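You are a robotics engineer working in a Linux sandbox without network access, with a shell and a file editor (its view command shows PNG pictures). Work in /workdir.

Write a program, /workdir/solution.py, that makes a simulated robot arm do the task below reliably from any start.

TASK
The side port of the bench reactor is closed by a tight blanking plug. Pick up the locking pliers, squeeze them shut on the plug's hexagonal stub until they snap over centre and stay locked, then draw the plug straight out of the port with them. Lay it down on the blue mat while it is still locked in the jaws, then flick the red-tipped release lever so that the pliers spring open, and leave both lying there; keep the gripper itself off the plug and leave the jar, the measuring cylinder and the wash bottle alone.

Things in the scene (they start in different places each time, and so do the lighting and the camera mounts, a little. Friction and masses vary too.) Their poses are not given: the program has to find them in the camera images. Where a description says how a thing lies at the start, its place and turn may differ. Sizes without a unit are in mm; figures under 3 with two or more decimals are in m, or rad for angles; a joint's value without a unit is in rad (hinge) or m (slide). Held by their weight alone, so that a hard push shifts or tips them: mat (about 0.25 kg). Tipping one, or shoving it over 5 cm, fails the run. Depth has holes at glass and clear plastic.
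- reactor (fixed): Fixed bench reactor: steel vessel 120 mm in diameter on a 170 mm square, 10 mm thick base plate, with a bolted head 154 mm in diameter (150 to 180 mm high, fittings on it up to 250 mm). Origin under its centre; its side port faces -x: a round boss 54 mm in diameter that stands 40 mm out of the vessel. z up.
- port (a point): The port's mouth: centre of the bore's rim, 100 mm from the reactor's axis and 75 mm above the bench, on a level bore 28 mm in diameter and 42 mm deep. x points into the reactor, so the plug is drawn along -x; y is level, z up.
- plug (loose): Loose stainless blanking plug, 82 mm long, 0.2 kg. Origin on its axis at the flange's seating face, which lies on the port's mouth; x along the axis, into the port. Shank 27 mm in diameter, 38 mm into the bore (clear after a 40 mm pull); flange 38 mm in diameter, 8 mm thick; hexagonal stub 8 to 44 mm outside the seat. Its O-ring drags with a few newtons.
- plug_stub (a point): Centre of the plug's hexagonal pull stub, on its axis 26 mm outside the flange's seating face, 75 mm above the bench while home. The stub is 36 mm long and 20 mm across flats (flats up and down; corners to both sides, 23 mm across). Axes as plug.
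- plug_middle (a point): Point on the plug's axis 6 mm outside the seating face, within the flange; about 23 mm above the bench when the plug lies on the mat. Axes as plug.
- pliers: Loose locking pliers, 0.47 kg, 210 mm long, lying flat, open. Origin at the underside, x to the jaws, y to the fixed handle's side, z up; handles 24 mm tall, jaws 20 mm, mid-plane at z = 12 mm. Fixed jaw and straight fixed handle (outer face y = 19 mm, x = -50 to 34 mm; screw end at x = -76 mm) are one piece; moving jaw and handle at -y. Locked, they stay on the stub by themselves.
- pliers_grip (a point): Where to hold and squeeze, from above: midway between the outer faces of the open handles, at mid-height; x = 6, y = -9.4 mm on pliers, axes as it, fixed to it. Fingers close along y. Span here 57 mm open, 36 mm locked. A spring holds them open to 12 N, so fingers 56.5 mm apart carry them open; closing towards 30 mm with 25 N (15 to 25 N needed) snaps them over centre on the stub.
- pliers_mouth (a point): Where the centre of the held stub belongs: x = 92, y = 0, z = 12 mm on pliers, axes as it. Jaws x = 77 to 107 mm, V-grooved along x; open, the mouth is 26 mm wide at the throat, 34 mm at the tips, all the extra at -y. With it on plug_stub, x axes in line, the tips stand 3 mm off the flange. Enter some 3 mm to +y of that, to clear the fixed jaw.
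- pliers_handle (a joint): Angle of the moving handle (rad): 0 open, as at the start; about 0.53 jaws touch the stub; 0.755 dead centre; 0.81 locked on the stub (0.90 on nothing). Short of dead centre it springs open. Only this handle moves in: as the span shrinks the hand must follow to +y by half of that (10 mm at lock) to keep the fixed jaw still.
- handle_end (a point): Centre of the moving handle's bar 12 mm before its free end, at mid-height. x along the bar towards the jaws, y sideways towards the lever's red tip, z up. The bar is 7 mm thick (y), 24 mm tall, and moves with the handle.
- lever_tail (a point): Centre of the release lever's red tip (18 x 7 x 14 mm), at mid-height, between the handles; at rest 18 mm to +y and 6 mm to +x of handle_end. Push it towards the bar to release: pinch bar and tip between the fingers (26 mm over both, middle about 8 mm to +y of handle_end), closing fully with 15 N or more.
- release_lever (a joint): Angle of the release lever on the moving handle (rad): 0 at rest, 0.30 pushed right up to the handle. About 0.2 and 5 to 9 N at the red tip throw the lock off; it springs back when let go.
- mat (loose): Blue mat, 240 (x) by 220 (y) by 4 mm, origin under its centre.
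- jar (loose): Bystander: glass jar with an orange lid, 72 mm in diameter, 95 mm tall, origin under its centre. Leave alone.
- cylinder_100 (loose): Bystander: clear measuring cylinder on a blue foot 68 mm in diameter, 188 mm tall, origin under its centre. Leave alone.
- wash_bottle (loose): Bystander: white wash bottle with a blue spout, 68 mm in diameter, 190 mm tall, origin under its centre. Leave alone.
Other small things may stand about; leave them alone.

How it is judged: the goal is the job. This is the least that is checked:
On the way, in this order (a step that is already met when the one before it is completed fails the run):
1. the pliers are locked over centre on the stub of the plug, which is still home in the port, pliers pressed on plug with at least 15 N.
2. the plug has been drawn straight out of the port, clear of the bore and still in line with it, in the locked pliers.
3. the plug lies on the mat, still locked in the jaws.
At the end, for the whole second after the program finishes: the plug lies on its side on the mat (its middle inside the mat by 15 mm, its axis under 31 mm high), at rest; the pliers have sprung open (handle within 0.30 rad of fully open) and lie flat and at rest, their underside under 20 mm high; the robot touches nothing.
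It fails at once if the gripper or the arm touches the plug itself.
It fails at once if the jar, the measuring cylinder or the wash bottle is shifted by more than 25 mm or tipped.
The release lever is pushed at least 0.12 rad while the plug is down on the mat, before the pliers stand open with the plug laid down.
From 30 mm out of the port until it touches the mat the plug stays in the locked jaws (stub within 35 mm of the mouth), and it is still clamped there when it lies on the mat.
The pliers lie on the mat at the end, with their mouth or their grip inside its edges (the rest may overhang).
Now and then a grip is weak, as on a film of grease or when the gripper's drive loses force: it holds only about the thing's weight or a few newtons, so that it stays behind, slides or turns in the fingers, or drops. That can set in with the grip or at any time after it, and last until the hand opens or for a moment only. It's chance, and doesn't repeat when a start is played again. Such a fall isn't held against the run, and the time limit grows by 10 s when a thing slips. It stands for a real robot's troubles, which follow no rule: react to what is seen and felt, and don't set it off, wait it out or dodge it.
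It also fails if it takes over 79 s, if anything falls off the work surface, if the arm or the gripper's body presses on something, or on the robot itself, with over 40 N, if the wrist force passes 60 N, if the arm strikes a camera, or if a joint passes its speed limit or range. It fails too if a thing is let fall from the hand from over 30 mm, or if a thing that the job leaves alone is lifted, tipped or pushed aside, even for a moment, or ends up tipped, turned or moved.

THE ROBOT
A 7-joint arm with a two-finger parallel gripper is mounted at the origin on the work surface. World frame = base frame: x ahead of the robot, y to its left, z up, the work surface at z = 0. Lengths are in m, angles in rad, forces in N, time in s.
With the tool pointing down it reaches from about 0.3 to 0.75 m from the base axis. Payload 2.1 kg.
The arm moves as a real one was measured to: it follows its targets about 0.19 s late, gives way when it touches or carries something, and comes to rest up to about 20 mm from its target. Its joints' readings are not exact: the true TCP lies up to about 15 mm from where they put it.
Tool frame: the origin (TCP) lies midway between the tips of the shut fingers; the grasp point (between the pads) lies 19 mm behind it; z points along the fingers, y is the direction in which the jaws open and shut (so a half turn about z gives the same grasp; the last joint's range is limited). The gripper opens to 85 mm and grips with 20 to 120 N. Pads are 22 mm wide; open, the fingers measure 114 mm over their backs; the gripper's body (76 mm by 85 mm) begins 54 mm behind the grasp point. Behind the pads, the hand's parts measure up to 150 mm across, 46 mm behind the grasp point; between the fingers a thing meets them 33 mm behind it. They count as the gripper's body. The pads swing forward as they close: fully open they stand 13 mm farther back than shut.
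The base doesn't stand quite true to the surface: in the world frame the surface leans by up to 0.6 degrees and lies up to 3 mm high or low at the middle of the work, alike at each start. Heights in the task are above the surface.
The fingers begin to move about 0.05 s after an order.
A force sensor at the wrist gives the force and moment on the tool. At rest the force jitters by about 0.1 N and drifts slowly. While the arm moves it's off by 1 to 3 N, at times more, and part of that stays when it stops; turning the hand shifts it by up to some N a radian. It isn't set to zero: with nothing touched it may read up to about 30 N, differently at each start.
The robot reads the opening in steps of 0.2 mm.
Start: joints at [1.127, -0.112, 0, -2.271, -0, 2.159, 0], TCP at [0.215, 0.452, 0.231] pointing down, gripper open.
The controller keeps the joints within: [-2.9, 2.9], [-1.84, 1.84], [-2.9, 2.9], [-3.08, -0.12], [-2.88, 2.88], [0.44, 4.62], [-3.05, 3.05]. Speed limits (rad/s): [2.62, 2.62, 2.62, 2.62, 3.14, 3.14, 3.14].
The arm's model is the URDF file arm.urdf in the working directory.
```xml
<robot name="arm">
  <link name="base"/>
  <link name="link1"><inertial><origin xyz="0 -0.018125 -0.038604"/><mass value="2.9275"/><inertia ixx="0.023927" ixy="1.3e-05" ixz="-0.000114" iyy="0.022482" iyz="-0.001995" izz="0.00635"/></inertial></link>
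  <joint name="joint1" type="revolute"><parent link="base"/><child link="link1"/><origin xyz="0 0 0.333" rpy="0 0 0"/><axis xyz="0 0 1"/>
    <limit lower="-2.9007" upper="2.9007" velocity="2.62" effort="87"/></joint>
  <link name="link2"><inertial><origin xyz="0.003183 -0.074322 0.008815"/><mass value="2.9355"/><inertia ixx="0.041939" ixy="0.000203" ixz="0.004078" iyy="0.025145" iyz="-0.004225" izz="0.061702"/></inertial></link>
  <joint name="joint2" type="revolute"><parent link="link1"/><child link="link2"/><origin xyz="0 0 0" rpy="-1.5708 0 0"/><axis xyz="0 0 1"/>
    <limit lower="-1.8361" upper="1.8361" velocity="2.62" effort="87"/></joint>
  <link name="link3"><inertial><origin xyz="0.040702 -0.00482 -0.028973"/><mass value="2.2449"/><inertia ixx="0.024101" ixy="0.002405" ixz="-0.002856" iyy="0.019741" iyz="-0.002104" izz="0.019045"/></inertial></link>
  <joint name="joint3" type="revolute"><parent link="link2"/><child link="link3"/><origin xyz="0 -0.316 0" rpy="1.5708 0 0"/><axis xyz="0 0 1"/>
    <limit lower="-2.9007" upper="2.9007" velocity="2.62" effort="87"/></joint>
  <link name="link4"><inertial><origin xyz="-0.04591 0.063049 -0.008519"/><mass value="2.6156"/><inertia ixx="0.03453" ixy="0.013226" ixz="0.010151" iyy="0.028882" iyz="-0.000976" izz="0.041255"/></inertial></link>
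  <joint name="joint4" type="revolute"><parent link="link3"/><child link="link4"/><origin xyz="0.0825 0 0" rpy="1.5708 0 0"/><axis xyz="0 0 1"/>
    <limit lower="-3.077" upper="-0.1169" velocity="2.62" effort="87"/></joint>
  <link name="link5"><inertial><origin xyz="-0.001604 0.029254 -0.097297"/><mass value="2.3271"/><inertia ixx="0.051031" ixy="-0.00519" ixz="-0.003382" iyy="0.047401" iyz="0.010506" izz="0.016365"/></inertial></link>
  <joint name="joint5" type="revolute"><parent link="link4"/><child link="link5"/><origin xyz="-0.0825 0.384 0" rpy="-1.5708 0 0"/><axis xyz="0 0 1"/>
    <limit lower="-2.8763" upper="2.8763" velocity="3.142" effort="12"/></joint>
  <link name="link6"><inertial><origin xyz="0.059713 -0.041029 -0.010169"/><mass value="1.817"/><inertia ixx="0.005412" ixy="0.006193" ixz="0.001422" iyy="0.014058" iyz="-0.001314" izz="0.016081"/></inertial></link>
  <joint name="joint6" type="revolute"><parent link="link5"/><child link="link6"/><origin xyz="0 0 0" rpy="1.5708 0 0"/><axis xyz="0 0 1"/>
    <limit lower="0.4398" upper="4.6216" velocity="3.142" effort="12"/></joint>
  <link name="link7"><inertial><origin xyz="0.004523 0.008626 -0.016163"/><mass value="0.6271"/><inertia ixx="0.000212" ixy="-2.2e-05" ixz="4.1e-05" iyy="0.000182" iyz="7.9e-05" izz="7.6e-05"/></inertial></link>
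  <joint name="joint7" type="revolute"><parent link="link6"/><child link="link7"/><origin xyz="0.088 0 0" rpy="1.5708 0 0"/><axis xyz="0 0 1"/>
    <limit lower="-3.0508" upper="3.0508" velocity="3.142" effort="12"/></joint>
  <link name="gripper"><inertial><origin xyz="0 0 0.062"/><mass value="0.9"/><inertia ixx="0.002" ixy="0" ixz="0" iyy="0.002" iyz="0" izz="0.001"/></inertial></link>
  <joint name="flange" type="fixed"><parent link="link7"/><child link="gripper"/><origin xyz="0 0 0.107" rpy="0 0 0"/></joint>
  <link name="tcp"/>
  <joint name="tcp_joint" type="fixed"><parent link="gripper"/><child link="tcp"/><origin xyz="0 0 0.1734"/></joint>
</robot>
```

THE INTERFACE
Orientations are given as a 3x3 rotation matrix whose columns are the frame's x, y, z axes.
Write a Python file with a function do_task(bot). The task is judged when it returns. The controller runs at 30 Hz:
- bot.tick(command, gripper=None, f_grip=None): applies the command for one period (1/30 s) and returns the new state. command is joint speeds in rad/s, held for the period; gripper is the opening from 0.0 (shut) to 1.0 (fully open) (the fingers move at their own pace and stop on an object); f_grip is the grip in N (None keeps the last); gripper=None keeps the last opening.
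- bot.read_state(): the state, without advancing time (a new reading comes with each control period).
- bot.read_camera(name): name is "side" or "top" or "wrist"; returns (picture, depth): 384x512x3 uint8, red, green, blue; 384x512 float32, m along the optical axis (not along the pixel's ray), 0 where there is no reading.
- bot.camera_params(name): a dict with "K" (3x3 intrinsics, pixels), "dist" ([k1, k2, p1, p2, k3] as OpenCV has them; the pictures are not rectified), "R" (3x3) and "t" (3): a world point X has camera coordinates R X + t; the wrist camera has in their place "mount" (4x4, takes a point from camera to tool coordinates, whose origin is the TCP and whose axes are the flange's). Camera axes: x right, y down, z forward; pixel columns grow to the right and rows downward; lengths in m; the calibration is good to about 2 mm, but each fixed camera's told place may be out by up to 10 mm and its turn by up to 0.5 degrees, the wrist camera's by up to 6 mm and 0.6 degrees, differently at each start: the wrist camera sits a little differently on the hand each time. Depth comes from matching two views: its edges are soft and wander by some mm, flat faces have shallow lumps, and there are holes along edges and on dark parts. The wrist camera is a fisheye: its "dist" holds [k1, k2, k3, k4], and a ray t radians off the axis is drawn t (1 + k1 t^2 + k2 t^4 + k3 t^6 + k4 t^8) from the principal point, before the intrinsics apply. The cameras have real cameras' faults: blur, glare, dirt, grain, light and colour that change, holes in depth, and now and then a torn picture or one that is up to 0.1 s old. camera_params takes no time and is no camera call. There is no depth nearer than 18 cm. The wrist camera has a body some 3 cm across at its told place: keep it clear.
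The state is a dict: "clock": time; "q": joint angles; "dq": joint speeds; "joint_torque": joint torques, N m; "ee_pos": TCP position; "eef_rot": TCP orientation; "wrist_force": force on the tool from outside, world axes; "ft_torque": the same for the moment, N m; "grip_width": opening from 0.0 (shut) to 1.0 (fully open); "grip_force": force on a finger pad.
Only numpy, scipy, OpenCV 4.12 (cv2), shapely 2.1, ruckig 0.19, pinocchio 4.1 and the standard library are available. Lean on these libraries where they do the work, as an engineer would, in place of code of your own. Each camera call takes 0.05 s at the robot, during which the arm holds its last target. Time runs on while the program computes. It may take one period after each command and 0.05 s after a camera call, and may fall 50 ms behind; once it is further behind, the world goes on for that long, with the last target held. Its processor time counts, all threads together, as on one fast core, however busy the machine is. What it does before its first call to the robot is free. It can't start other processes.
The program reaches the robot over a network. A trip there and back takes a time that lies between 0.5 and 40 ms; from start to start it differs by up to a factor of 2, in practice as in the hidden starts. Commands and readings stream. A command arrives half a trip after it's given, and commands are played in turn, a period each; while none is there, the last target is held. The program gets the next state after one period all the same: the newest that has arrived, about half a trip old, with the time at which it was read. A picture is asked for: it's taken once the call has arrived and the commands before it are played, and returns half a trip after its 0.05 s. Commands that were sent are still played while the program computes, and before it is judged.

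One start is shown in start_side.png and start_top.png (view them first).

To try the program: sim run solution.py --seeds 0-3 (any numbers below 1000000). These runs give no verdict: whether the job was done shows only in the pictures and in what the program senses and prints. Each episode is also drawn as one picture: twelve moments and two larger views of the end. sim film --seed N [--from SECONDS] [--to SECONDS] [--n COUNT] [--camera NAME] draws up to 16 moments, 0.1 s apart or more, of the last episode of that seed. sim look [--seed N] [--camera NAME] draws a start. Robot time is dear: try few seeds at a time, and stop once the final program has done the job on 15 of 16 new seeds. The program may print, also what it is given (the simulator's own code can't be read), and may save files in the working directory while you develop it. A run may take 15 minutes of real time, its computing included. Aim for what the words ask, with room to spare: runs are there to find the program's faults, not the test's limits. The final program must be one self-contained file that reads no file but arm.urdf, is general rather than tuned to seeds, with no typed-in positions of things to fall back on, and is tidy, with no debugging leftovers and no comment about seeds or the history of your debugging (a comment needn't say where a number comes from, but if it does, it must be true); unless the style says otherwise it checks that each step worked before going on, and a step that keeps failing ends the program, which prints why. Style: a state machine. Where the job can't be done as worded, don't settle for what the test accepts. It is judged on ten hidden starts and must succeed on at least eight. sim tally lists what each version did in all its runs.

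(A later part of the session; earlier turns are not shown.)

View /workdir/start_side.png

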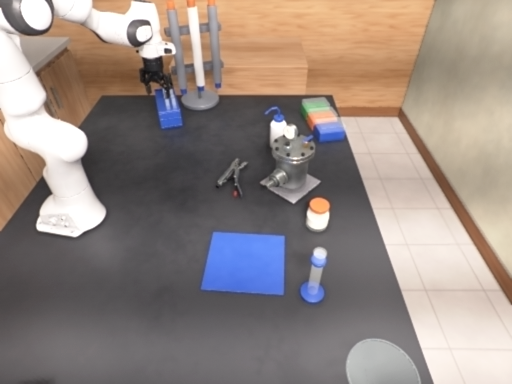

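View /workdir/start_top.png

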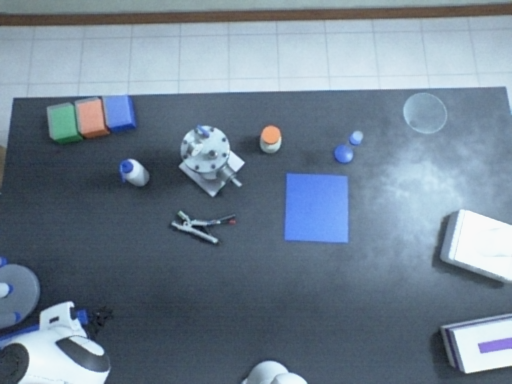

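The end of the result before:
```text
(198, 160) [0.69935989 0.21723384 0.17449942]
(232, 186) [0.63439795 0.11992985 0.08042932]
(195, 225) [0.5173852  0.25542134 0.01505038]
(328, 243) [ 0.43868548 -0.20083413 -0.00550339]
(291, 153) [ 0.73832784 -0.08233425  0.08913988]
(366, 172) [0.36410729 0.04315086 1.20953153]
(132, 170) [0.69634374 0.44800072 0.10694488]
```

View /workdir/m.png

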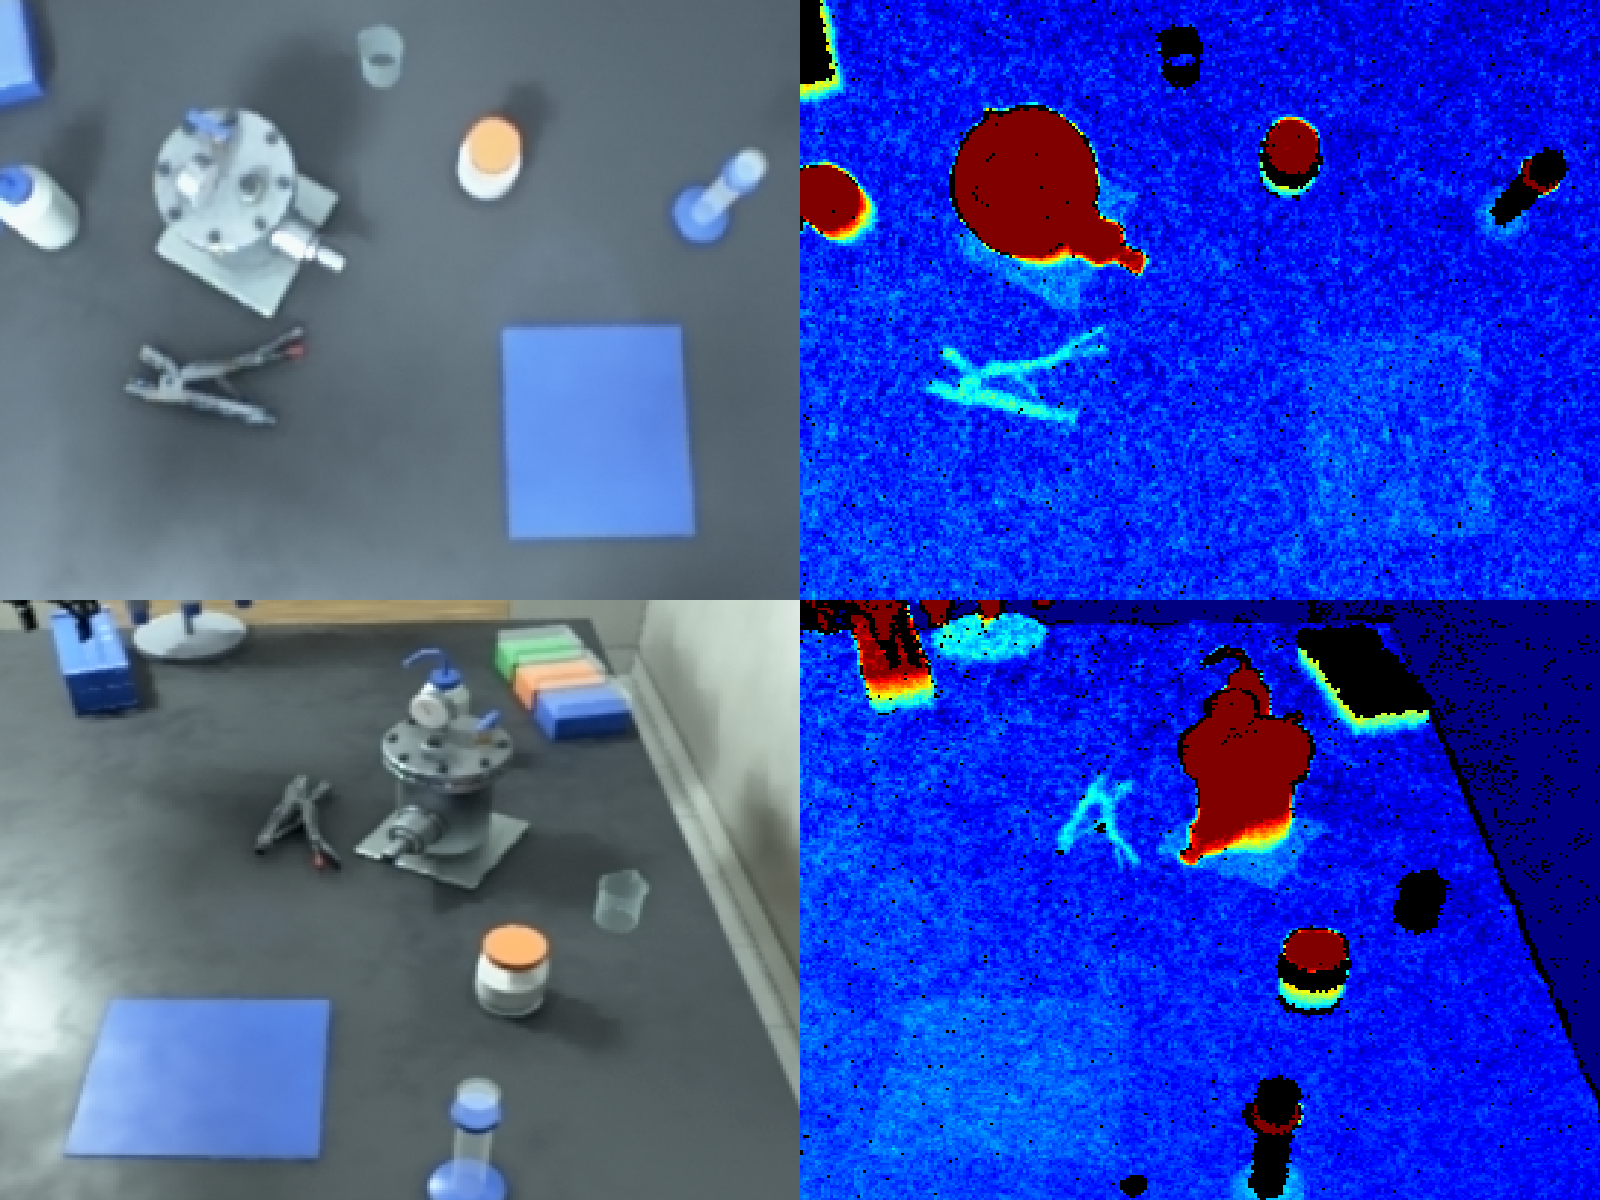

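```bash
cd /workdir; cat > dev/p1.py <<'E'
import numpy as np, pickle,time, pinocchio as pin
M=pin.buildModelFromUrdf('arm.urdf');D=M.createData();F=M.getFrameId('tcp')
DT=1/30
def fk(q):
    pin.framesForwardKinematics(M,D,q);T=D.oMf[F];return T.translation.copy(),T.rotation.copy()
def down(yaw):
    c,s=np.cos(yaw),np.sin(yaw);return np.array([[-c,-s,0],[-s,c,0],[0,0,-1.]])
def ik(p,R,q):
    q=q.copy()
    for i in range(30):
        p0,R0=fk(q);e=np.r_[p-p0,pin.log3(R@R0.T)]
        if np.abs(e).max()<1e-6:break
        J=pin.computeFrameJacobian(M,D,q,F,pin.LOCAL_WORLD_ALIGNED)
        q+=J.T@np.linalg.solve(J@J.T+1e-5*np.eye(6),e)
    return q
def do_task(bot):
    np.set_printoptions(precision=4,suppress=True,linewidth=150)
    s=bot.read_state();qt=s['q'].copy();log=[];shots=[]
    cur=[fk(qt)[0],1.127+np.pi]
    def go(p,yaw,T,hold=1.):
        nonlocal qt,s
        p=np.array(p);n=int(T*30)
        for i in range(1,n+1+int(hold*30)):
            u=min(1,i/n);u=u**3*(10-15*u+6*u*u)
            pp=cur[0]+(p-cur[0])*u;yy=cur[1]+(yaw-cur[1])*u
            q=ik(pp,down(yy),qt);s=bot.tick((q-qt)/DT);qt=q
            log.append((s,qt,pp))
        cur[:]=p,yaw
        print(s['clock'],'err',(s['ee_pos']-p)*1e3,'rot',pin.log3(s['eef_rot']@down(yaw).T),'dq',(s['q']-qt)*1e3,s['wrist_force'])
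    def shot():
        shots.append((bot.read_state(),{n:bot.read_camera(n) for n in('wrist','top','side')}))
    go([.51,.2,.14],1.4,3);shot()
    go([.51,.22,.09],1.4,1);shot()
    go([.51,.22,.045],1.4,1);shot()
    go([.51,.22,.16],1.4,1);shot()
    go([.56,.01,.16],.98,1.5);shot()
    go([.56,.01,.11],.98,1);shot()
    go([.55,.0,.07],.98,1);shot()
    go([.555,.0,.07],.98,.5)
    go([.56,.0,.07],.98,.5)
    go([.555,.0,.07],.98,.5)
    go([.55,.0,.07],.98,.5)
    for g in (.66,.42,0.):
        for i in range(30): s=bot.tick(np.zeros(7),g,25);log.append((s,qt,cur[0]))
        print([round(l[0]['grip_width']*85,1) for l in log[-30:]])
        shot()
    pickle.dump((log,shots,{n:bot.camera_params(n) for n in('wrist','top','side')}),open('data/p1.pkl','wb'))
E
sim run dev/p1.py --seeds 1
cat > dev/v1.py <<'E'
import numpy as np,cv2,pickle
log,shots,P=pickle.load(open('data/p1.pkl','rb'))
I=[s[1]['wrist'][0][...,::-1] for s in shots]
cv2.imwrite('m.png',np.vstack([np.hstack(I[i:i+3]) for i in (0,3,6)]))
E
python3 dev/v1.py
```

View /workdir/m.png

```text
seed 1: ran (28.46 s, 0.07 s of it while the program computed)
  peaks (forces smoothed over 0.04 s; joint_speed as a share of its limit): {'wrist_N': 1.2, 'joint_speed': 0.41}
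  printed:
    4.0 err [-3.977  -2.87   -0.0853] rot [-0.0117  0.0056  0.0238] dq [  2.4052  -7.0985  -1.2409  -7.4113 -15.9562  -8.2355 -11.7943] [-6.5261 -0.486  -4.0344]
    6.1583 err [-1.2808 -5.8839 -0.4251] rot [-0.013   0.0053  0.0168] dq [ -3.7132  -2.5748  -2.0659  -2.8836 -17.1144  -8.777   -9.5318] [-6.4407 -0.7149 -4.034 ]
    8.3167 err [-1.9416 -3.2281 -0.6865] rot [-0.0201  0.0051 -0.0039] dq [ 14.4705   1.589  -13.9876   1.1853 -22.4027 -12.4592  23.9437] [-6.6272 -0.5217 -4.0778]
    10.475 err [ 6.4705  2.4553 -0.4526] rot [ 0.0162 -0.0134  0.0134] dq [-15.8149   7.678   11.8976   4.6225  15.435   21.3862 -27.586 ] [-6.6497 -0.7299 -4.07  ]
    13.1417 err [ 0.387  -3.4457 -1.805 ] rot [-0.0108 -0.0158  0.0205] dq [  0.5015  -6.6829  -1.2567 -18.0384 -15.9617  28.6923 -12.0193] [-4.7835  1.0113 -3.7719]
    15.3 err [-0.6767 -2.3961 -0.6211] rot [-0.0208  0.0143 -0.0086] dq [ 15.4857  10.2238 -14.4658  12.4274 -21.3479 -18.3141  27.2336] [-4.5968  1.1041 -4.1385]
    17.4583 err [ 0.8605 -1.869   0.5304] rot [-0.0185  0.0143 -0.0076] dq [ 14.787   10.7577 -14.5465  17.4347 -22.0275 -22.4457  28.4648] [-4.4547  0.9506 -3.9432]
    19.1167 err [-3.9054 -1.5019  0.4176] rot [-0.0156  0.0134 -0.0079] dq [ 16.7788  -1.5855 -15.2858  -1.1525 -23.0481 -14.0078  28.2912] [-4.6006  0.9705 -4.0312]
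    20.6167 err [-4.3131 -1.4064  1.0292] rot [-0.0149  0.0082 -0.008 ] dq [ 16.7821  -6.7926 -14.6737  -8.113  -23.4392  -6.3585  28.2501] [-4.6691  0.8444 -4.0948]
    22.1167 err [ 0.6811 -1.4027  1.0322] rot [-0.0149  0.0082 -0.008 ] dq [ 12.4278   5.5509 -11.8312  10.6208 -18.7375 -13.9938  25.5831] [-4.5825  0.9482 -4.1183]
    23.6167 err [ 3.2926 -1.7267 -0.6411] rot [-0.015   0.0126 -0.0086] dq [  8.0966  17.9111  -8.9345  24.7639 -13.7983 -21.4931  22.7172] [-4.3649  0.9799 -3.8066]
    [84.9, 83.6, 79.5, 75.2, 70.5, 65.9, 61.1, 57.0, 56.2, 56.2, 56.2, 56.2, 56.2, 56.2, 56.2, 56.2, 56.2, 56.2, 56.2, 56.2, 56.2, 56.2, 56.2, 56.2, 56.2, 56.2, 56.2, 56.2, 56.2, 56.2]
    [56.2, 54.7, 50.2, 45.4, 40.5, 36.3, 35.7, 35.7, 35.7, 35.7, 35.7, 35.7, 35.7, 35.7, 35.7, 35.7, 35.7, 35.7, 35.7, 35.7, 35.7, 35.7, 35.7, 35.7, 35.7, 35.7, 35.7, 35.7, 35.7, 35.7]
    [35.7, 34.4, 29.7, 24.9, 20.0, 15.0, 10.1, 5.1, 0.8, 0.0, 0.0, 0.0, 0.0, 0.0, 0.0, 0.0, 0.0, 0.0, 0.0, 0.0, 0.0, 0.0, 0.0, 0.0, 0.0, 0.0, 0.0, 0.0, 0.0, 0.0]
seed 1 drawn, picture: /workdir/pics/film_2_1.png
1 run
```

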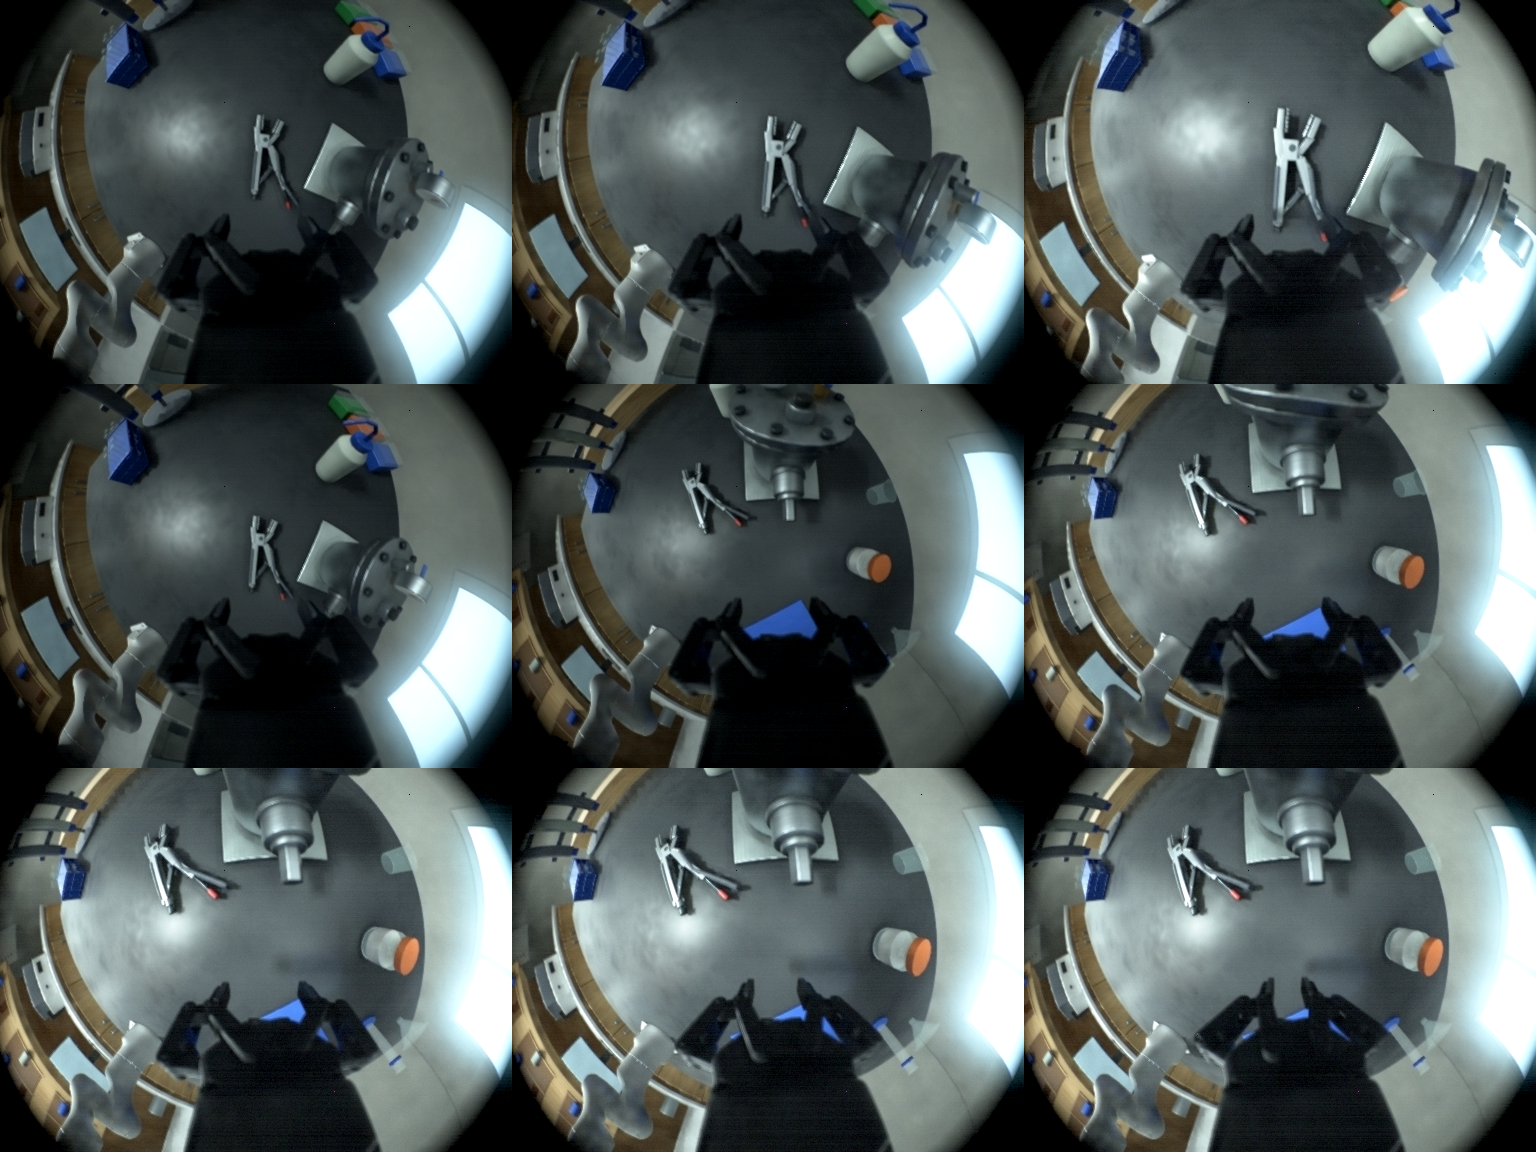

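```bash
cd /workdir; cat > dev/v1.py <<'E'
import numpy as np,cv2,pickle
np.set_printoptions(precision=4,suppress=True,linewidth=150)
log,shots,P=pickle.load(open('data/p1.pkl','rb'))
p=P['wrist'];K=p['K'];dist=p['dist']
u,v=np.meshgrid(np.arange(512.),np.arange(384.))
x=(u-K[0,2])/K[0,0];y=(v-K[1,2])/K[1,1];r=np.hypot(x,y)
tt=np.linspace(0,1.9,500);t=np.interp(r,tt*(1+dist[0]*tt**2+dist[1]*tt**4),tt)
rays=np.dstack([x/r*np.tan(t),y/r*np.tan(t),np.ones_like(r)])
def T(s):
    A=np.eye(4);A[:3,:3]=s['eef_rot'];A[:3,3]=s['ee_pos'];return A@p['mount']
def ortho(k,c,yaw,z):
    s,im=shots[k];A=T(s);im,dp=im['wrist']
    X=(rays*dp[...,None])@A[:3,:3].T+A[:3,3]
    ok=(dp>0)&(t<1.)&(abs(X[...,2])<.012)
    co=np.linalg.lstsq(np.c_[X[ok][:,:2]-c,np.ones(ok.sum())],X[ok][:,2],rcond=None)[0]
    print(k,co,np.std(X[ok][:,2]-np.c_[X[ok][:,:2]-c,np.ones(ok.sum())]@co))
    a,b=np.meshgrid(np.arange(-200,200)*.0005,np.arange(250,-250,-1)*.0005)
    W=np.dstack([c[0]+b*np.cos(yaw)+a*np.sin(yaw),c[1]+b*np.sin(yaw)-a*np.cos(yaw),a*0+z+co[2]])
    C=(W-A[:3,3])@A[:3,:3]
    uv=cv2.fisheye.projectPoints(C.reshape(-1,1,3),np.zeros(3),np.zeros(3),K,dist)[0].reshape(500,400,2).astype('f4')
    h=cv2.applyColorMap(np.clip((X[...,2]-z+.03)/.05*255,0,255).astype(np.uint8),cv2.COLORMAP_JET);h[dp==0]=0
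    return np.vstack([cv2.remap(im[...,::-1],uv,None,cv2.INTER_CUBIC),cv2.remap(h,uv,None,cv2.INTER_NEAREST)])
cv2.imwrite('m.png',np.hstack([ortho(1,(.53,.24),1.4,.022),ortho(2,(.53,.24),1.4,.022),ortho(4,(.63,.1),.98,.08),ortho(6,(.63,.1),.98,.08)]))
q=np.array([l[0]['q'] for l in log]);qt=np.array([l[1] for l in log]);
img=np.full((1050,1600,3),255,np.uint8)
for j in range(7):
    y0=75+150*j;cv2.line(img,(0,y0),(1600,y0),(200,200,200))
    n=np.arange(len(q))*2
    cv2.polylines(img,[np.c_[n,y0-np.clip((qt-q)[:,j]*1000,-74,74)].astype(np.int32)],False,(0,0,255))
    cv2.polylines(img,[np.c_[n,y0-np.clip(np.gradient(qt[:,j])*30*190,-74,74)].astype(np.int32)],False,(255,0,0))
    cv2.polylines(img,[np.c_[n,y0-np.clip(np.gradient(q[:,j])*30*190,-74,74)].astype(np.int32)],False,(0,150,0))
cv2.imwrite('m2.png',img)
E
python3 dev/v1.py
```

View /workdir/m.png

View /workdir/m2.png

```text
1 [ 0.0149 -0.0028  0.0064] 0.0013979111918690991
2 [ 0.0142 -0.0021  0.0064] 0.0015022605751782213
4 [ 0.013  -0.0113  0.0063] 0.001571336032189842
6 [ 0.0124 -0.0111  0.0064] 0.001196554671875945
```

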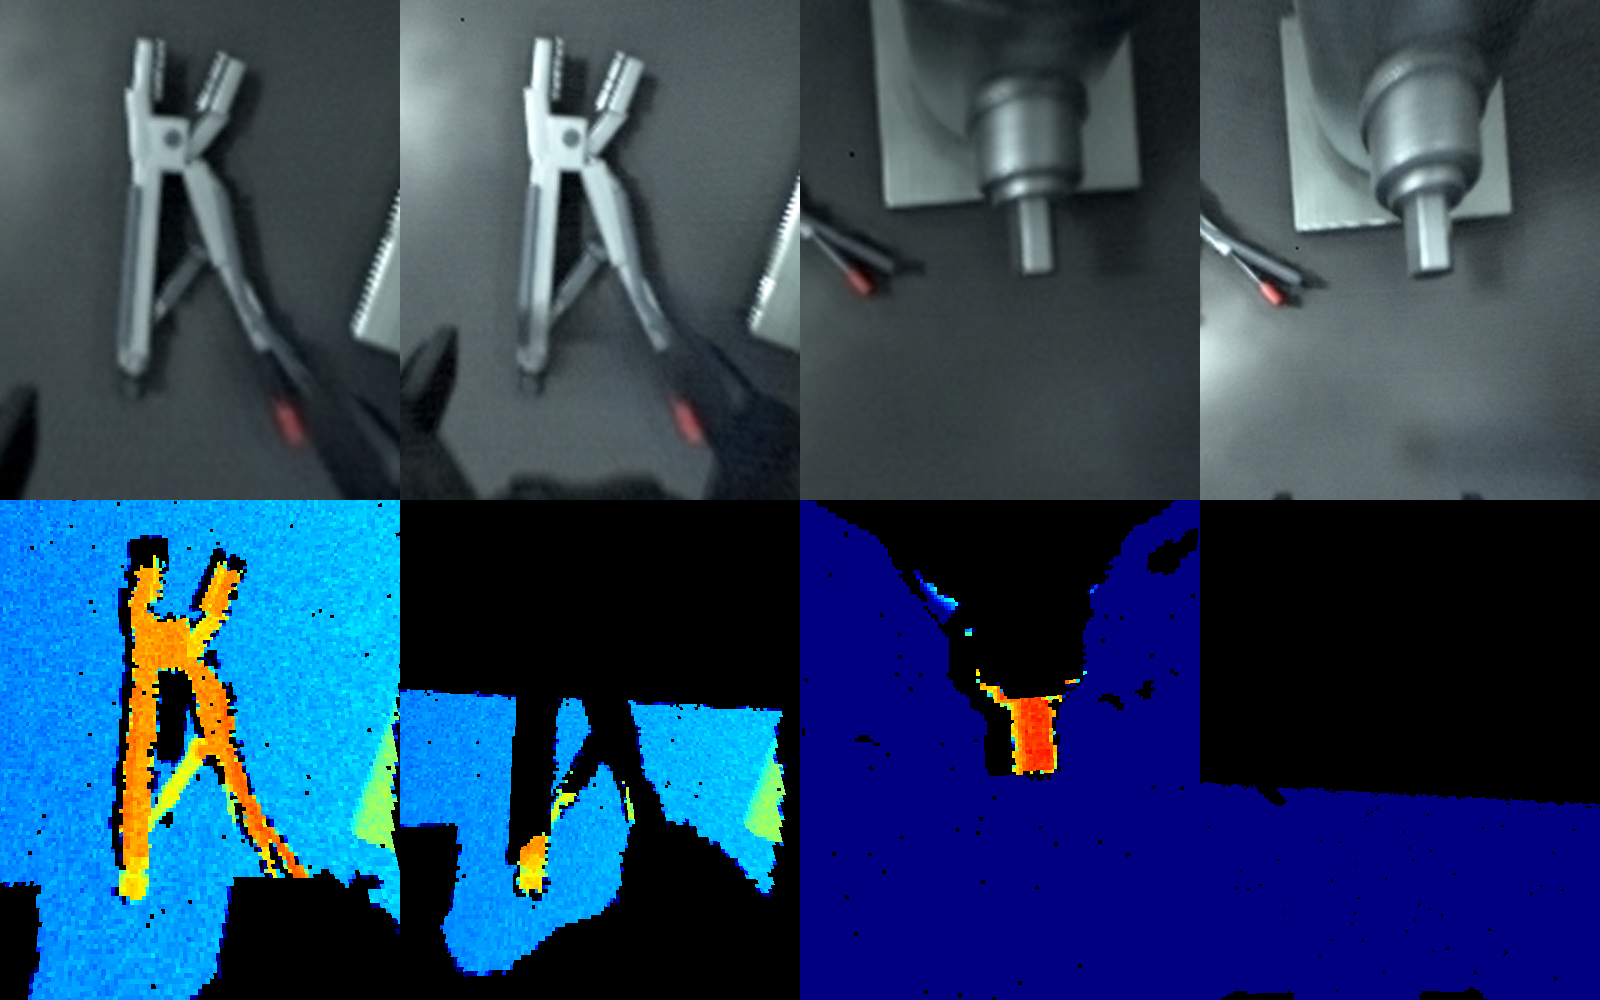

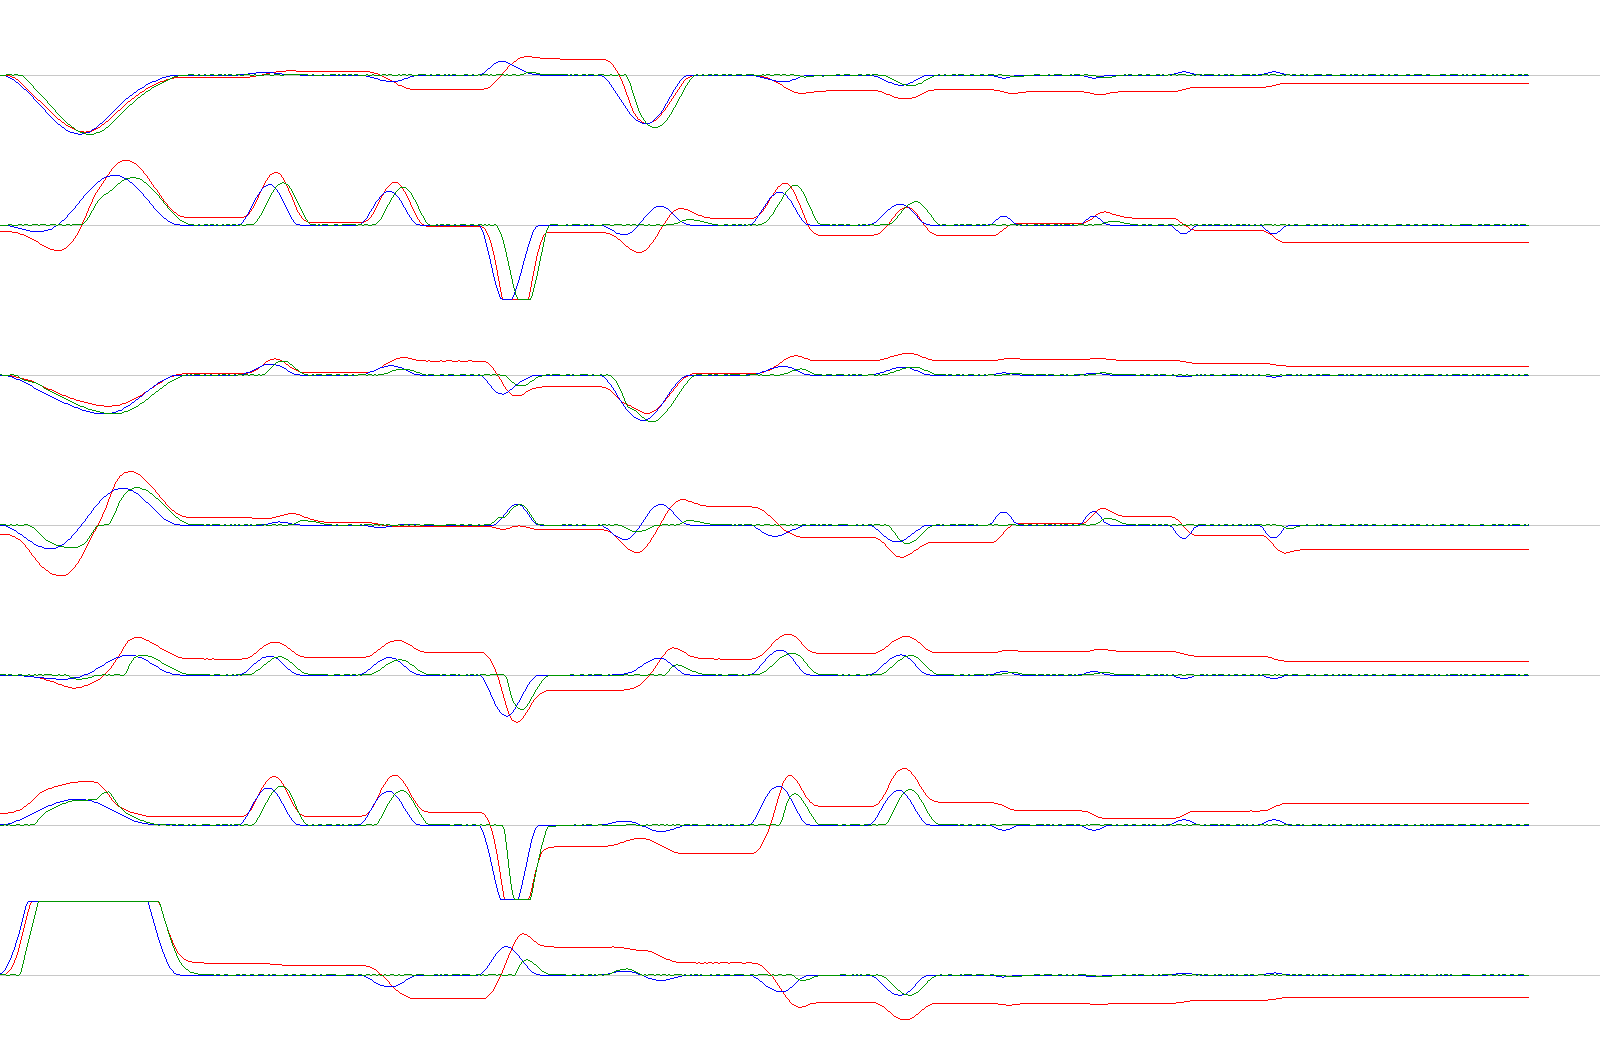

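```bash
cd /workdir; cat > dev/id.py <<'E'
import numpy as np,cv2,pickle,sys
sys.path.insert(0,'dev')
from p1 import *
from scipy.optimize import least_squares
np.set_printoptions(precision=3,suppress=True,linewidth=150)
log,shots,P=pickle.load(open('data/p1.pkl','rb'))
q=np.array([l[0]['q'] for l in log]);qt=np.array([l[1] for l in log]);dq=np.array([l[0]['dq'] for l in log])
qt=qt-q[0]+np.array([1.127,-0.112,0,-2.271,0,2.159,0])
print(q[0],np.unique(np.round(np.diff([l[0]['clock'] for l in log]),3)))
J=np.array([pin.computeFrameJacobian(M,D,x,M.getFrameId('gripper'),pin.LOCAL_WORLD_ALIGNED).copy() for x in q])
ddq=np.gradient(dq,axis=0)*30
tin=np.array([pin.rnea(M,D,a,b,c)-pin.rnea(M,D,a,0*b,0*c) for a,b,c in zip(q,dq,ddq)])
g=np.array([pin.computeGeneralizedGravity(M,D,a).copy() for a in q])
print((np.array([l[0]['joint_torque'] for l in log])-g)[::40])
Kq=np.array([40,30,50,25,35,25,10.]);Kqd=np.array([4,6,5,5,3,2,1.])
def tau(x):
    n=np.arange(len(q));e=np.array([np.interp(n-x[4],n,qt[:,j]) for j in range(7)]).T-q
    K=np.einsum('nij,i,nik->njk',J,np.r_[[x[0]]*3,[x[1]]*3],J)+np.diag(Kq)
    B=np.einsum('nij,i,nik->njk',J,np.r_[[x[2]]*3,[x[3]]*3],J)+np.diag(Kqd)
    return np.einsum('njk,nk->nj',K,e)-np.einsum('njk,nk->nj',B,dq)-tin
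def res(x):
    return ((tau(x)-x[5:12]*np.sign(dq)-x[12:19]-x[19:26]*dq)*(abs(dq)>.005)).ravel()
r=least_squares(res,np.r_[750,15,37,2,1,np.ones(7)*.5,np.zeros(14)],loss='soft_l1',f_scale=.1);x=r.x;print(x[:5],x[5:].reshape(3,7),np.std(r.fun))
t=tau(x)
img=np.full((1050,1600,3),255,np.uint8)
for j in range(7):
    y0=75+150*j;cv2.line(img,(0,y0),(1600,y0),(200,200,200))
    n=np.arange(len(q))*2
    cv2.polylines(img,[np.c_[n,y0-np.clip(t[:,j]*40,-74,74)].astype(np.int32)],False,(0,0,255))
    cv2.polylines(img,[np.c_[n,y0-np.clip(dq[:,j]*1000,-74,74)].astype(np.int32)],False,(0,150,0))
cv2.imwrite('m2.png',img)
E
python3 dev/id.py
```

View /workdir/m2.png

```text
[ 1.127 -0.102 -0.    -2.27  -0.     2.159 -0.   ] [0.033 0.192 0.2  ]
[[-0.118 -1.204 -0.138  0.757  0.001  0.208 -0.035]
 [-1.263 -1.137 -1.021 -0.322 -0.487  0.689  0.569]
 [-0.141 -1.609  0.006  1.5    0.948  0.789  0.424]
 [-0.506 -1.27  -0.388  1.534  0.936  0.721  0.445]
 [ 0.623 -1.572  0.538  1.337  0.929  0.687  0.311]
 [-0.155 -0.685  0.863  0.126  0.927  0.798 -0.198]
 [-0.596 -1.853  0.65   1.258  0.919  0.813 -0.332]
 [ 0.869 -1.362 -0.421  0.096 -0.478 -0.695  0.438]
 [-2.561 -2.678 -2.288 -0.285 -0.256 -0.452  0.46 ]
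 [ 0.094 -1.22   0.089  1.569  0.944 -0.588  0.395]
 [-0.868 -1.836  0.491  0.076  0.938  0.839 -0.45 ]
 [-0.676 -1.756  0.626  0.341  0.945  0.817 -0.441]
 [-0.6   -1.635  0.653 -0.03   0.923  0.808 -0.438]
 [-0.641 -1.424  0.688  1.168  0.924  0.808 -0.435]
 [-0.619 -1.126  0.702  1.303  0.925  0.57  -0.439]
 [-0.467 -1.331  0.566  0.173  0.76   0.557 -0.408]
 [-0.349 -1.521  0.478 -0.554  0.64   0.559 -0.393]
 [-0.225 -1.988  0.442 -0.353  0.585  0.716 -0.386]
 [-0.22  -1.988  0.444 -0.347  0.591  0.726 -0.392]
 [-0.23  -1.992  0.437 -0.347  0.592  0.713 -0.392]]
[364.485  15.929  33.095   1.996   1.934] [[ 0.777  1.083  0.579  0.821  0.684  0.741  0.45 ]
 [ 0.074 -2.298  0.091  0.614  0.264  0.075  0.046]
 [ 0.774  0.665  0.853  0.287  0.395  0.028  0.042]] 0.03459690531815958
```

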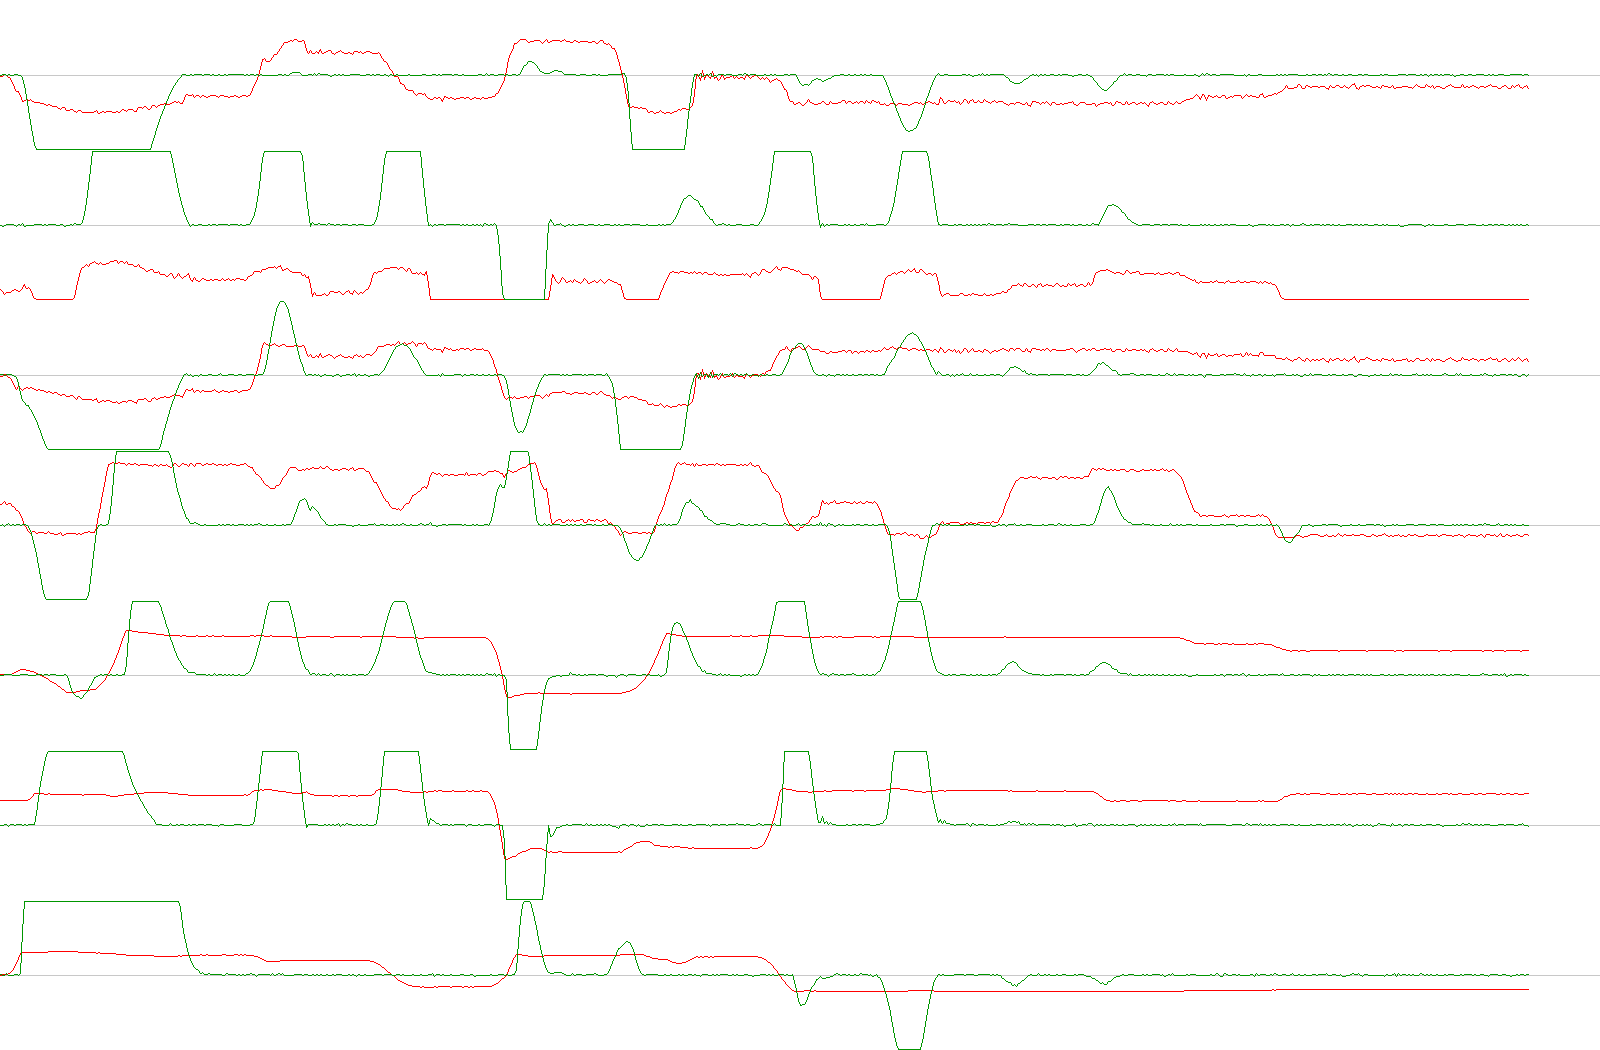

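```bash
cd /workdir; cat > dev/plant.py <<'E'
import numpy as np, pinocchio as pin
class Bot:
    def __init__(s,delay=1,fs=1.,load=0.):
        s.M=pin.buildModelFromUrdf('arm.urdf');s.D=s.M.createData();s.F=s.M.getFrameId('gripper');s.T=s.M.getFrameId('tcp')
        s.q=np.array([1.127,-0.102,0,-2.27,0,2.159,0]);s.qt=np.array([1.127,-0.112,0,-2.271,0,2.159,0]);s.v=np.zeros(7);s.t=0
        s.Q=[np.zeros(7)]*delay;s.fr=np.array([.777,1.083,.579,.821,.684,.741,.45])*fs;s.load=load;s.f=np.zeros(7)
        s.rng=np.random.default_rng(0)
    def read_state(s):
        pin.framesForwardKinematics(s.M,s.D,s.q);T=s.D.oMf[s.T]
        return dict(clock=s.t,q=s.q.copy(),dq=s.v+s.rng.normal(size=7)*4e-4,ee_pos=T.translation.copy(),eef_rot=T.rotation.copy(),wrist_force=np.zeros(3),ft_torque=np.zeros(3),grip_width=1.,grip_force=0.)
    def tick(s,c,gripper=None,f_grip=None):
        st=s.read_state()
        s.Q.append(np.array(c));c=s.Q.pop(0);h=1/240
        J=pin.computeFrameJacobian(s.M,s.D,s.q,s.F,pin.LOCAL_WORLD_ALIGNED)
        K=J.T@np.diag([380]*3+[15.5]*3)@J+np.diag([40,30,50,25,35,25,10.])
        B=J.T@np.diag([34]*3+[2]*3)@J+np.diag([4.7,6.6,5.8,5.3,3.4,2,1.])
        A=pin.crba(s.M,s.D,s.q);A=np.triu(A)+np.triu(A,1).T+np.eye(7)*.08;W=np.linalg.inv(A+h*B)
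        for i in range(8):
            s.qt=s.qt+c*h
            tau=K@(s.qt-s.q)-np.array([.07,-2.3,.09,.6,.26,.07,.05])-J[2]*s.load
            v=W@(A@s.v+h*(tau+s.f))
            for it in range(6):
                for j in range(7):
                    n=min(max(s.f[j]-v[j]/(h*W[j,j]),-s.fr[j]),s.fr[j]);v+=W[:,j]*h*(n-s.f[j]);s.f[j]=n
            s.v=v;s.q=s.q+h*v
        s.t+=1/30
        return st
E
cat > dev/tune.py <<'E'
import sys;sys.path.insert(0,'dev')
from plant import *
from p1 import fk,ik,down,M,D,DT
np.set_printoptions(precision=2,suppress=True,linewidth=150)
G=M.getFrameId('gripper');FR=np.array([.78,1.08,.58,.82,.68,.74,.45])
def run(kp,ki,fc,e0,delay,fs,lag=2,kd=0):
    bot=Bot(delay,fs);s=bot.read_state();qt=s['q'].copy();ref=[qt.copy()]*6;I=np.zeros(7);cur=[fk(qt)[0],1.127+np.pi];out=[];pk=[]
    for p,yaw,T in [([.51,.2,.14],1.4,3),([.51,.22,.045],1.4,1.3),([.55,0,.07],.98,2),([.553,0,.072],.98,.4),([.58,.04,.072],.98,2),([.572,.046,.075],.98,1.)]:
        p=np.array(p);n=int(T*30);E=[]
        for i in range(1,n+31):
            u=min(1,i/n);u=u**3*(10-15*u+6*u*u)
            q=ik(cur[0]+(p-cur[0])*u,down(cur[1]+(yaw-cur[1])*u),ref[-1]);ref.append(q)
            v=(ref[-1]-ref[-2])/DT;a=(ref[-1]-2*ref[-2]+ref[-3])/DT**2
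            J=pin.computeFrameJacobian(M,D,q,G,pin.LOCAL_WORLD_ALIGNED)
            K=J.T@np.diag([380]*3+[15.5]*3)@J+np.diag([40,30,50,25,35,25,10.])
            B=J.T@np.diag([34]*3+[2]*3)@J+np.diag([4.7,6.6,5.8,5.3,3.4,2,1.])
            e=ref[-2-lag]-s['q']
            I+=ki*DT*K@np.clip(e,-.01,.01)
            tau=B@v+pin.rnea(M,D,q,v,a)-pin.computeGeneralizedGravity(M,D,q)+I+fc*FR*np.clip(v/.01+e/e0,-1,1)
            c=q+kp*e+np.linalg.solve(K,tau)
            cmd=np.clip((c-qt)/DT,-2,2);qt+=cmd*DT;s=bot.tick(cmd)
            pr,Rr=fk(ref[-2-lag]);E.append([np.linalg.norm(s['ee_pos']-pr)*1e3,np.linalg.norm(pin.log3(s['eef_rot']@Rr.T))*1e3])
        cur=[p,yaw];E=np.array(E);out.append([E[:n,0].max(),E[n+8,0],E[n+15:,0].max(),E[n+15:,1].max()])
    return np.array(out)
for a in [(0,2,.7,.004),(.5,2,.7,.004),(.5,2,.7,.002),(.5,3,.5,.002),(1,3,.7,.002),(.5,1.5,.85,.0015),(.3,2,.7,.001)]:
    print(a)
    for d,fs in [(1,1),(2,.8),(1,1.25)]:
        o=run(*a,d,fs);print('  ',d,fs,o[:,0],o[:,1],o[:,2],o[:,3].max().round(1))
E
time python3 dev/tune.py
cat > dev/p2.py <<'E'
import numpy as np, pickle,os
def do_task(bot):
    d={n:(bot.camera_params(n),[bot.read_camera(n) for i in range(3)]) for n in ['side','top']}
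    k=int(abs(d['top'][0]['t'][0])*1e6)
    pickle.dump(d,open(f'data/fix_{k}.pkl','wb'));print(k)
E
sim run dev/p2.py --seeds 2-13 | grep -v peaks | paste - - -
```

```text
(0, 2, 0.7, 0.004)
   1 1 [9.35 6.4  8.42 1.76 2.22 3.85] [0.93 0.97 1.46 1.58 0.93 1.22] [0.93 0.97 1.46 1.58 0.93 0.81] 4.8
   2 0.8 [9.3  4.24 7.38 0.69 1.45 2.01] [1.88 2.22 1.81 0.72 0.69 1.34] [0.96 1.66 1.08 0.72 0.69 1.34] 13.1
   1 1.25 [9.5  6.42 8.88 0.7  2.66 5.51] [0.76 0.39 2.99 0.69 0.92 3.4 ] [0.76 0.39 2.32 0.69 0.92 2.07] 5.3
(0.5, 2, 0.7, 0.004)
   1 1 [9.45 6.21 7.87 1.3  2.58 3.2 ] [0.69 0.86 0.93 1.14 1.03 0.89] [0.69 0.85 0.81 1.14 0.75 0.87] 4.5
   2 0.8 [8.5  5.42 6.72 0.8  1.94 2.5 ] [1.84 1.37 1.95 1.27 0.66 0.79] [1.49 1.36 1.46 1.26 0.66 0.79] 7.2
   1 1.25 [9.57 6.31 8.38 0.77 2.67 4.38] [0.73 0.82 1.56 0.63 1.1  2.05] [0.73 0.82 1.04 0.63 0.88 1.28] 4.8
(0.5, 2, 0.7, 0.002)
   1 1 [9.46 6.16 7.82 0.78 2.11 3.04] [0.69 0.43 0.74 0.75 0.66 0.8 ] [0.69 0.29 0.66 0.75 0.6  0.72] 4.1
   2 0.8 [8.64 5.6  6.61 0.77 1.33 2.38] [1.41 1.34 1.4  0.85 0.67 0.73] [1.31 1.03 1.36 0.48 0.61 0.73] 7.0
   1 1.25 [9.59 6.29 8.36 0.62 2.5  4.42] [0.76 0.64 1.37 0.54 0.84 1.63] [0.76 0.57 0.86 0.54 0.56 1.08] 4.1
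(0.5, 3, 0.5, 0.002)
   1 1 [9.49 6.45 7.58 0.96 1.96 4.03] [0.64 1.06 0.72 0.84 0.58 0.67] [0.62 0.49 0.3  0.66 0.32 0.81] 4.6
   2 0.8 [9.49 7.12 7.2  2.62 2.15 2.22] [1.17 1.44 1.76 1.69 0.33 1.5 ] [0.79 1.26 1.72 0.9  0.33 1.3 ] 4.2
   1 1.25 [9.32 6.47 8.58 0.75 3.02 5.41] [0.72 0.7  2.13 0.73 0.3  2.08] [0.71 0.6  1.42 0.73 0.17 0.73] 3.9
(1, 3, 0.7, 0.002)
   1 1 [9.98 6.23 7.89 1.46 2.02 2.85] [0.16 0.25 0.46 0.28 0.6  1.04] [0.16 0.25 0.34 0.27 0.48 0.94] 2.2
   2 0.8 [9.86 7.77 7.39 1.39 2.03 2.01] [1.42 1.41 0.77 0.81 0.63 0.7 ] [0.63 0.63 0.7  0.45 0.63 0.7 ] 2.4
   1 1.25 [10.19  6.53  7.92  0.43  2.    3.88] [0.29 0.53 0.69 0.5  0.37 1.65] [0.29 0.29 0.55 0.5  0.37 1.26] 5.2
(0.5, 1.5, 0.85, 0.0015)
   1 1 [9.64 5.93 7.72 1.13 1.38 2.15] [0.63 0.66 0.71 0.78 0.58 0.57] [0.63 0.66 0.71 0.76 0.58 0.48] 3.8
   2 0.8 [8.07 4.75 5.95 0.76 1.38 1.51] [1.03 0.93 0.76 0.6  0.61 0.33] [0.89 1.19 0.76 0.77 0.56 0.33] 6.9
   1 1.25 [9.62 6.08 8.04 0.62 1.89 3.44] [0.74 0.5  0.81 0.51 0.8  1.38] [0.76 0.32 0.74 0.51 0.75 1.09] 4.3
(0.3, 2, 0.7, 0.001)
   1 1 [9.47 6.21 7.91 0.56 1.51 3.16] [0.64 0.81 0.64 0.53 0.36 0.71] [0.62 0.31 0.55 0.53 0.35 0.76] 4.3
   2 0.8 [8.98 5.7  6.75 0.63 1.41 1.4 ] [1.22 1.45 1.28 0.7  0.36 0.66] [0.92 0.9  1.25 0.45 0.36 0.57] 8.5
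   1 1.25 [9.56 6.37 8.61 0.58 2.3  4.77] [0.67 0.67 1.73 0.49 0.4  2.3 ] [0.62 0.62 1.   0.49 0.39 1.31] 4.1
seed 2: ran (1.62 s)	  printed:	    90957
seed 3: ran (1.62 s)	  printed:	    34248
seed 4: ran (1.62 s)	  printed:	    4696
seed 5: ran (1.62 s)	  printed:	    92958
seed 6: ran (1.62 s)	  printed:	    15656
seed 7: ran (1.62 s)	  printed:	    17784
seed 8: ran (1.61 s)	  printed:	    75851
seed 9: ran (1.62 s)	  printed:	    63484
seed 10: ran (1.62 s)	  printed:	    9116
seed 11: ran (1.62 s)	  printed:	    10072
seed 12: ran (1.62 s)	  printed:	    81969
seed 13: ran (1.62 s)	  printed:	    50310
12 run		

real	0m17.176s
user	0m17.209s
sys	0m0.087s
```

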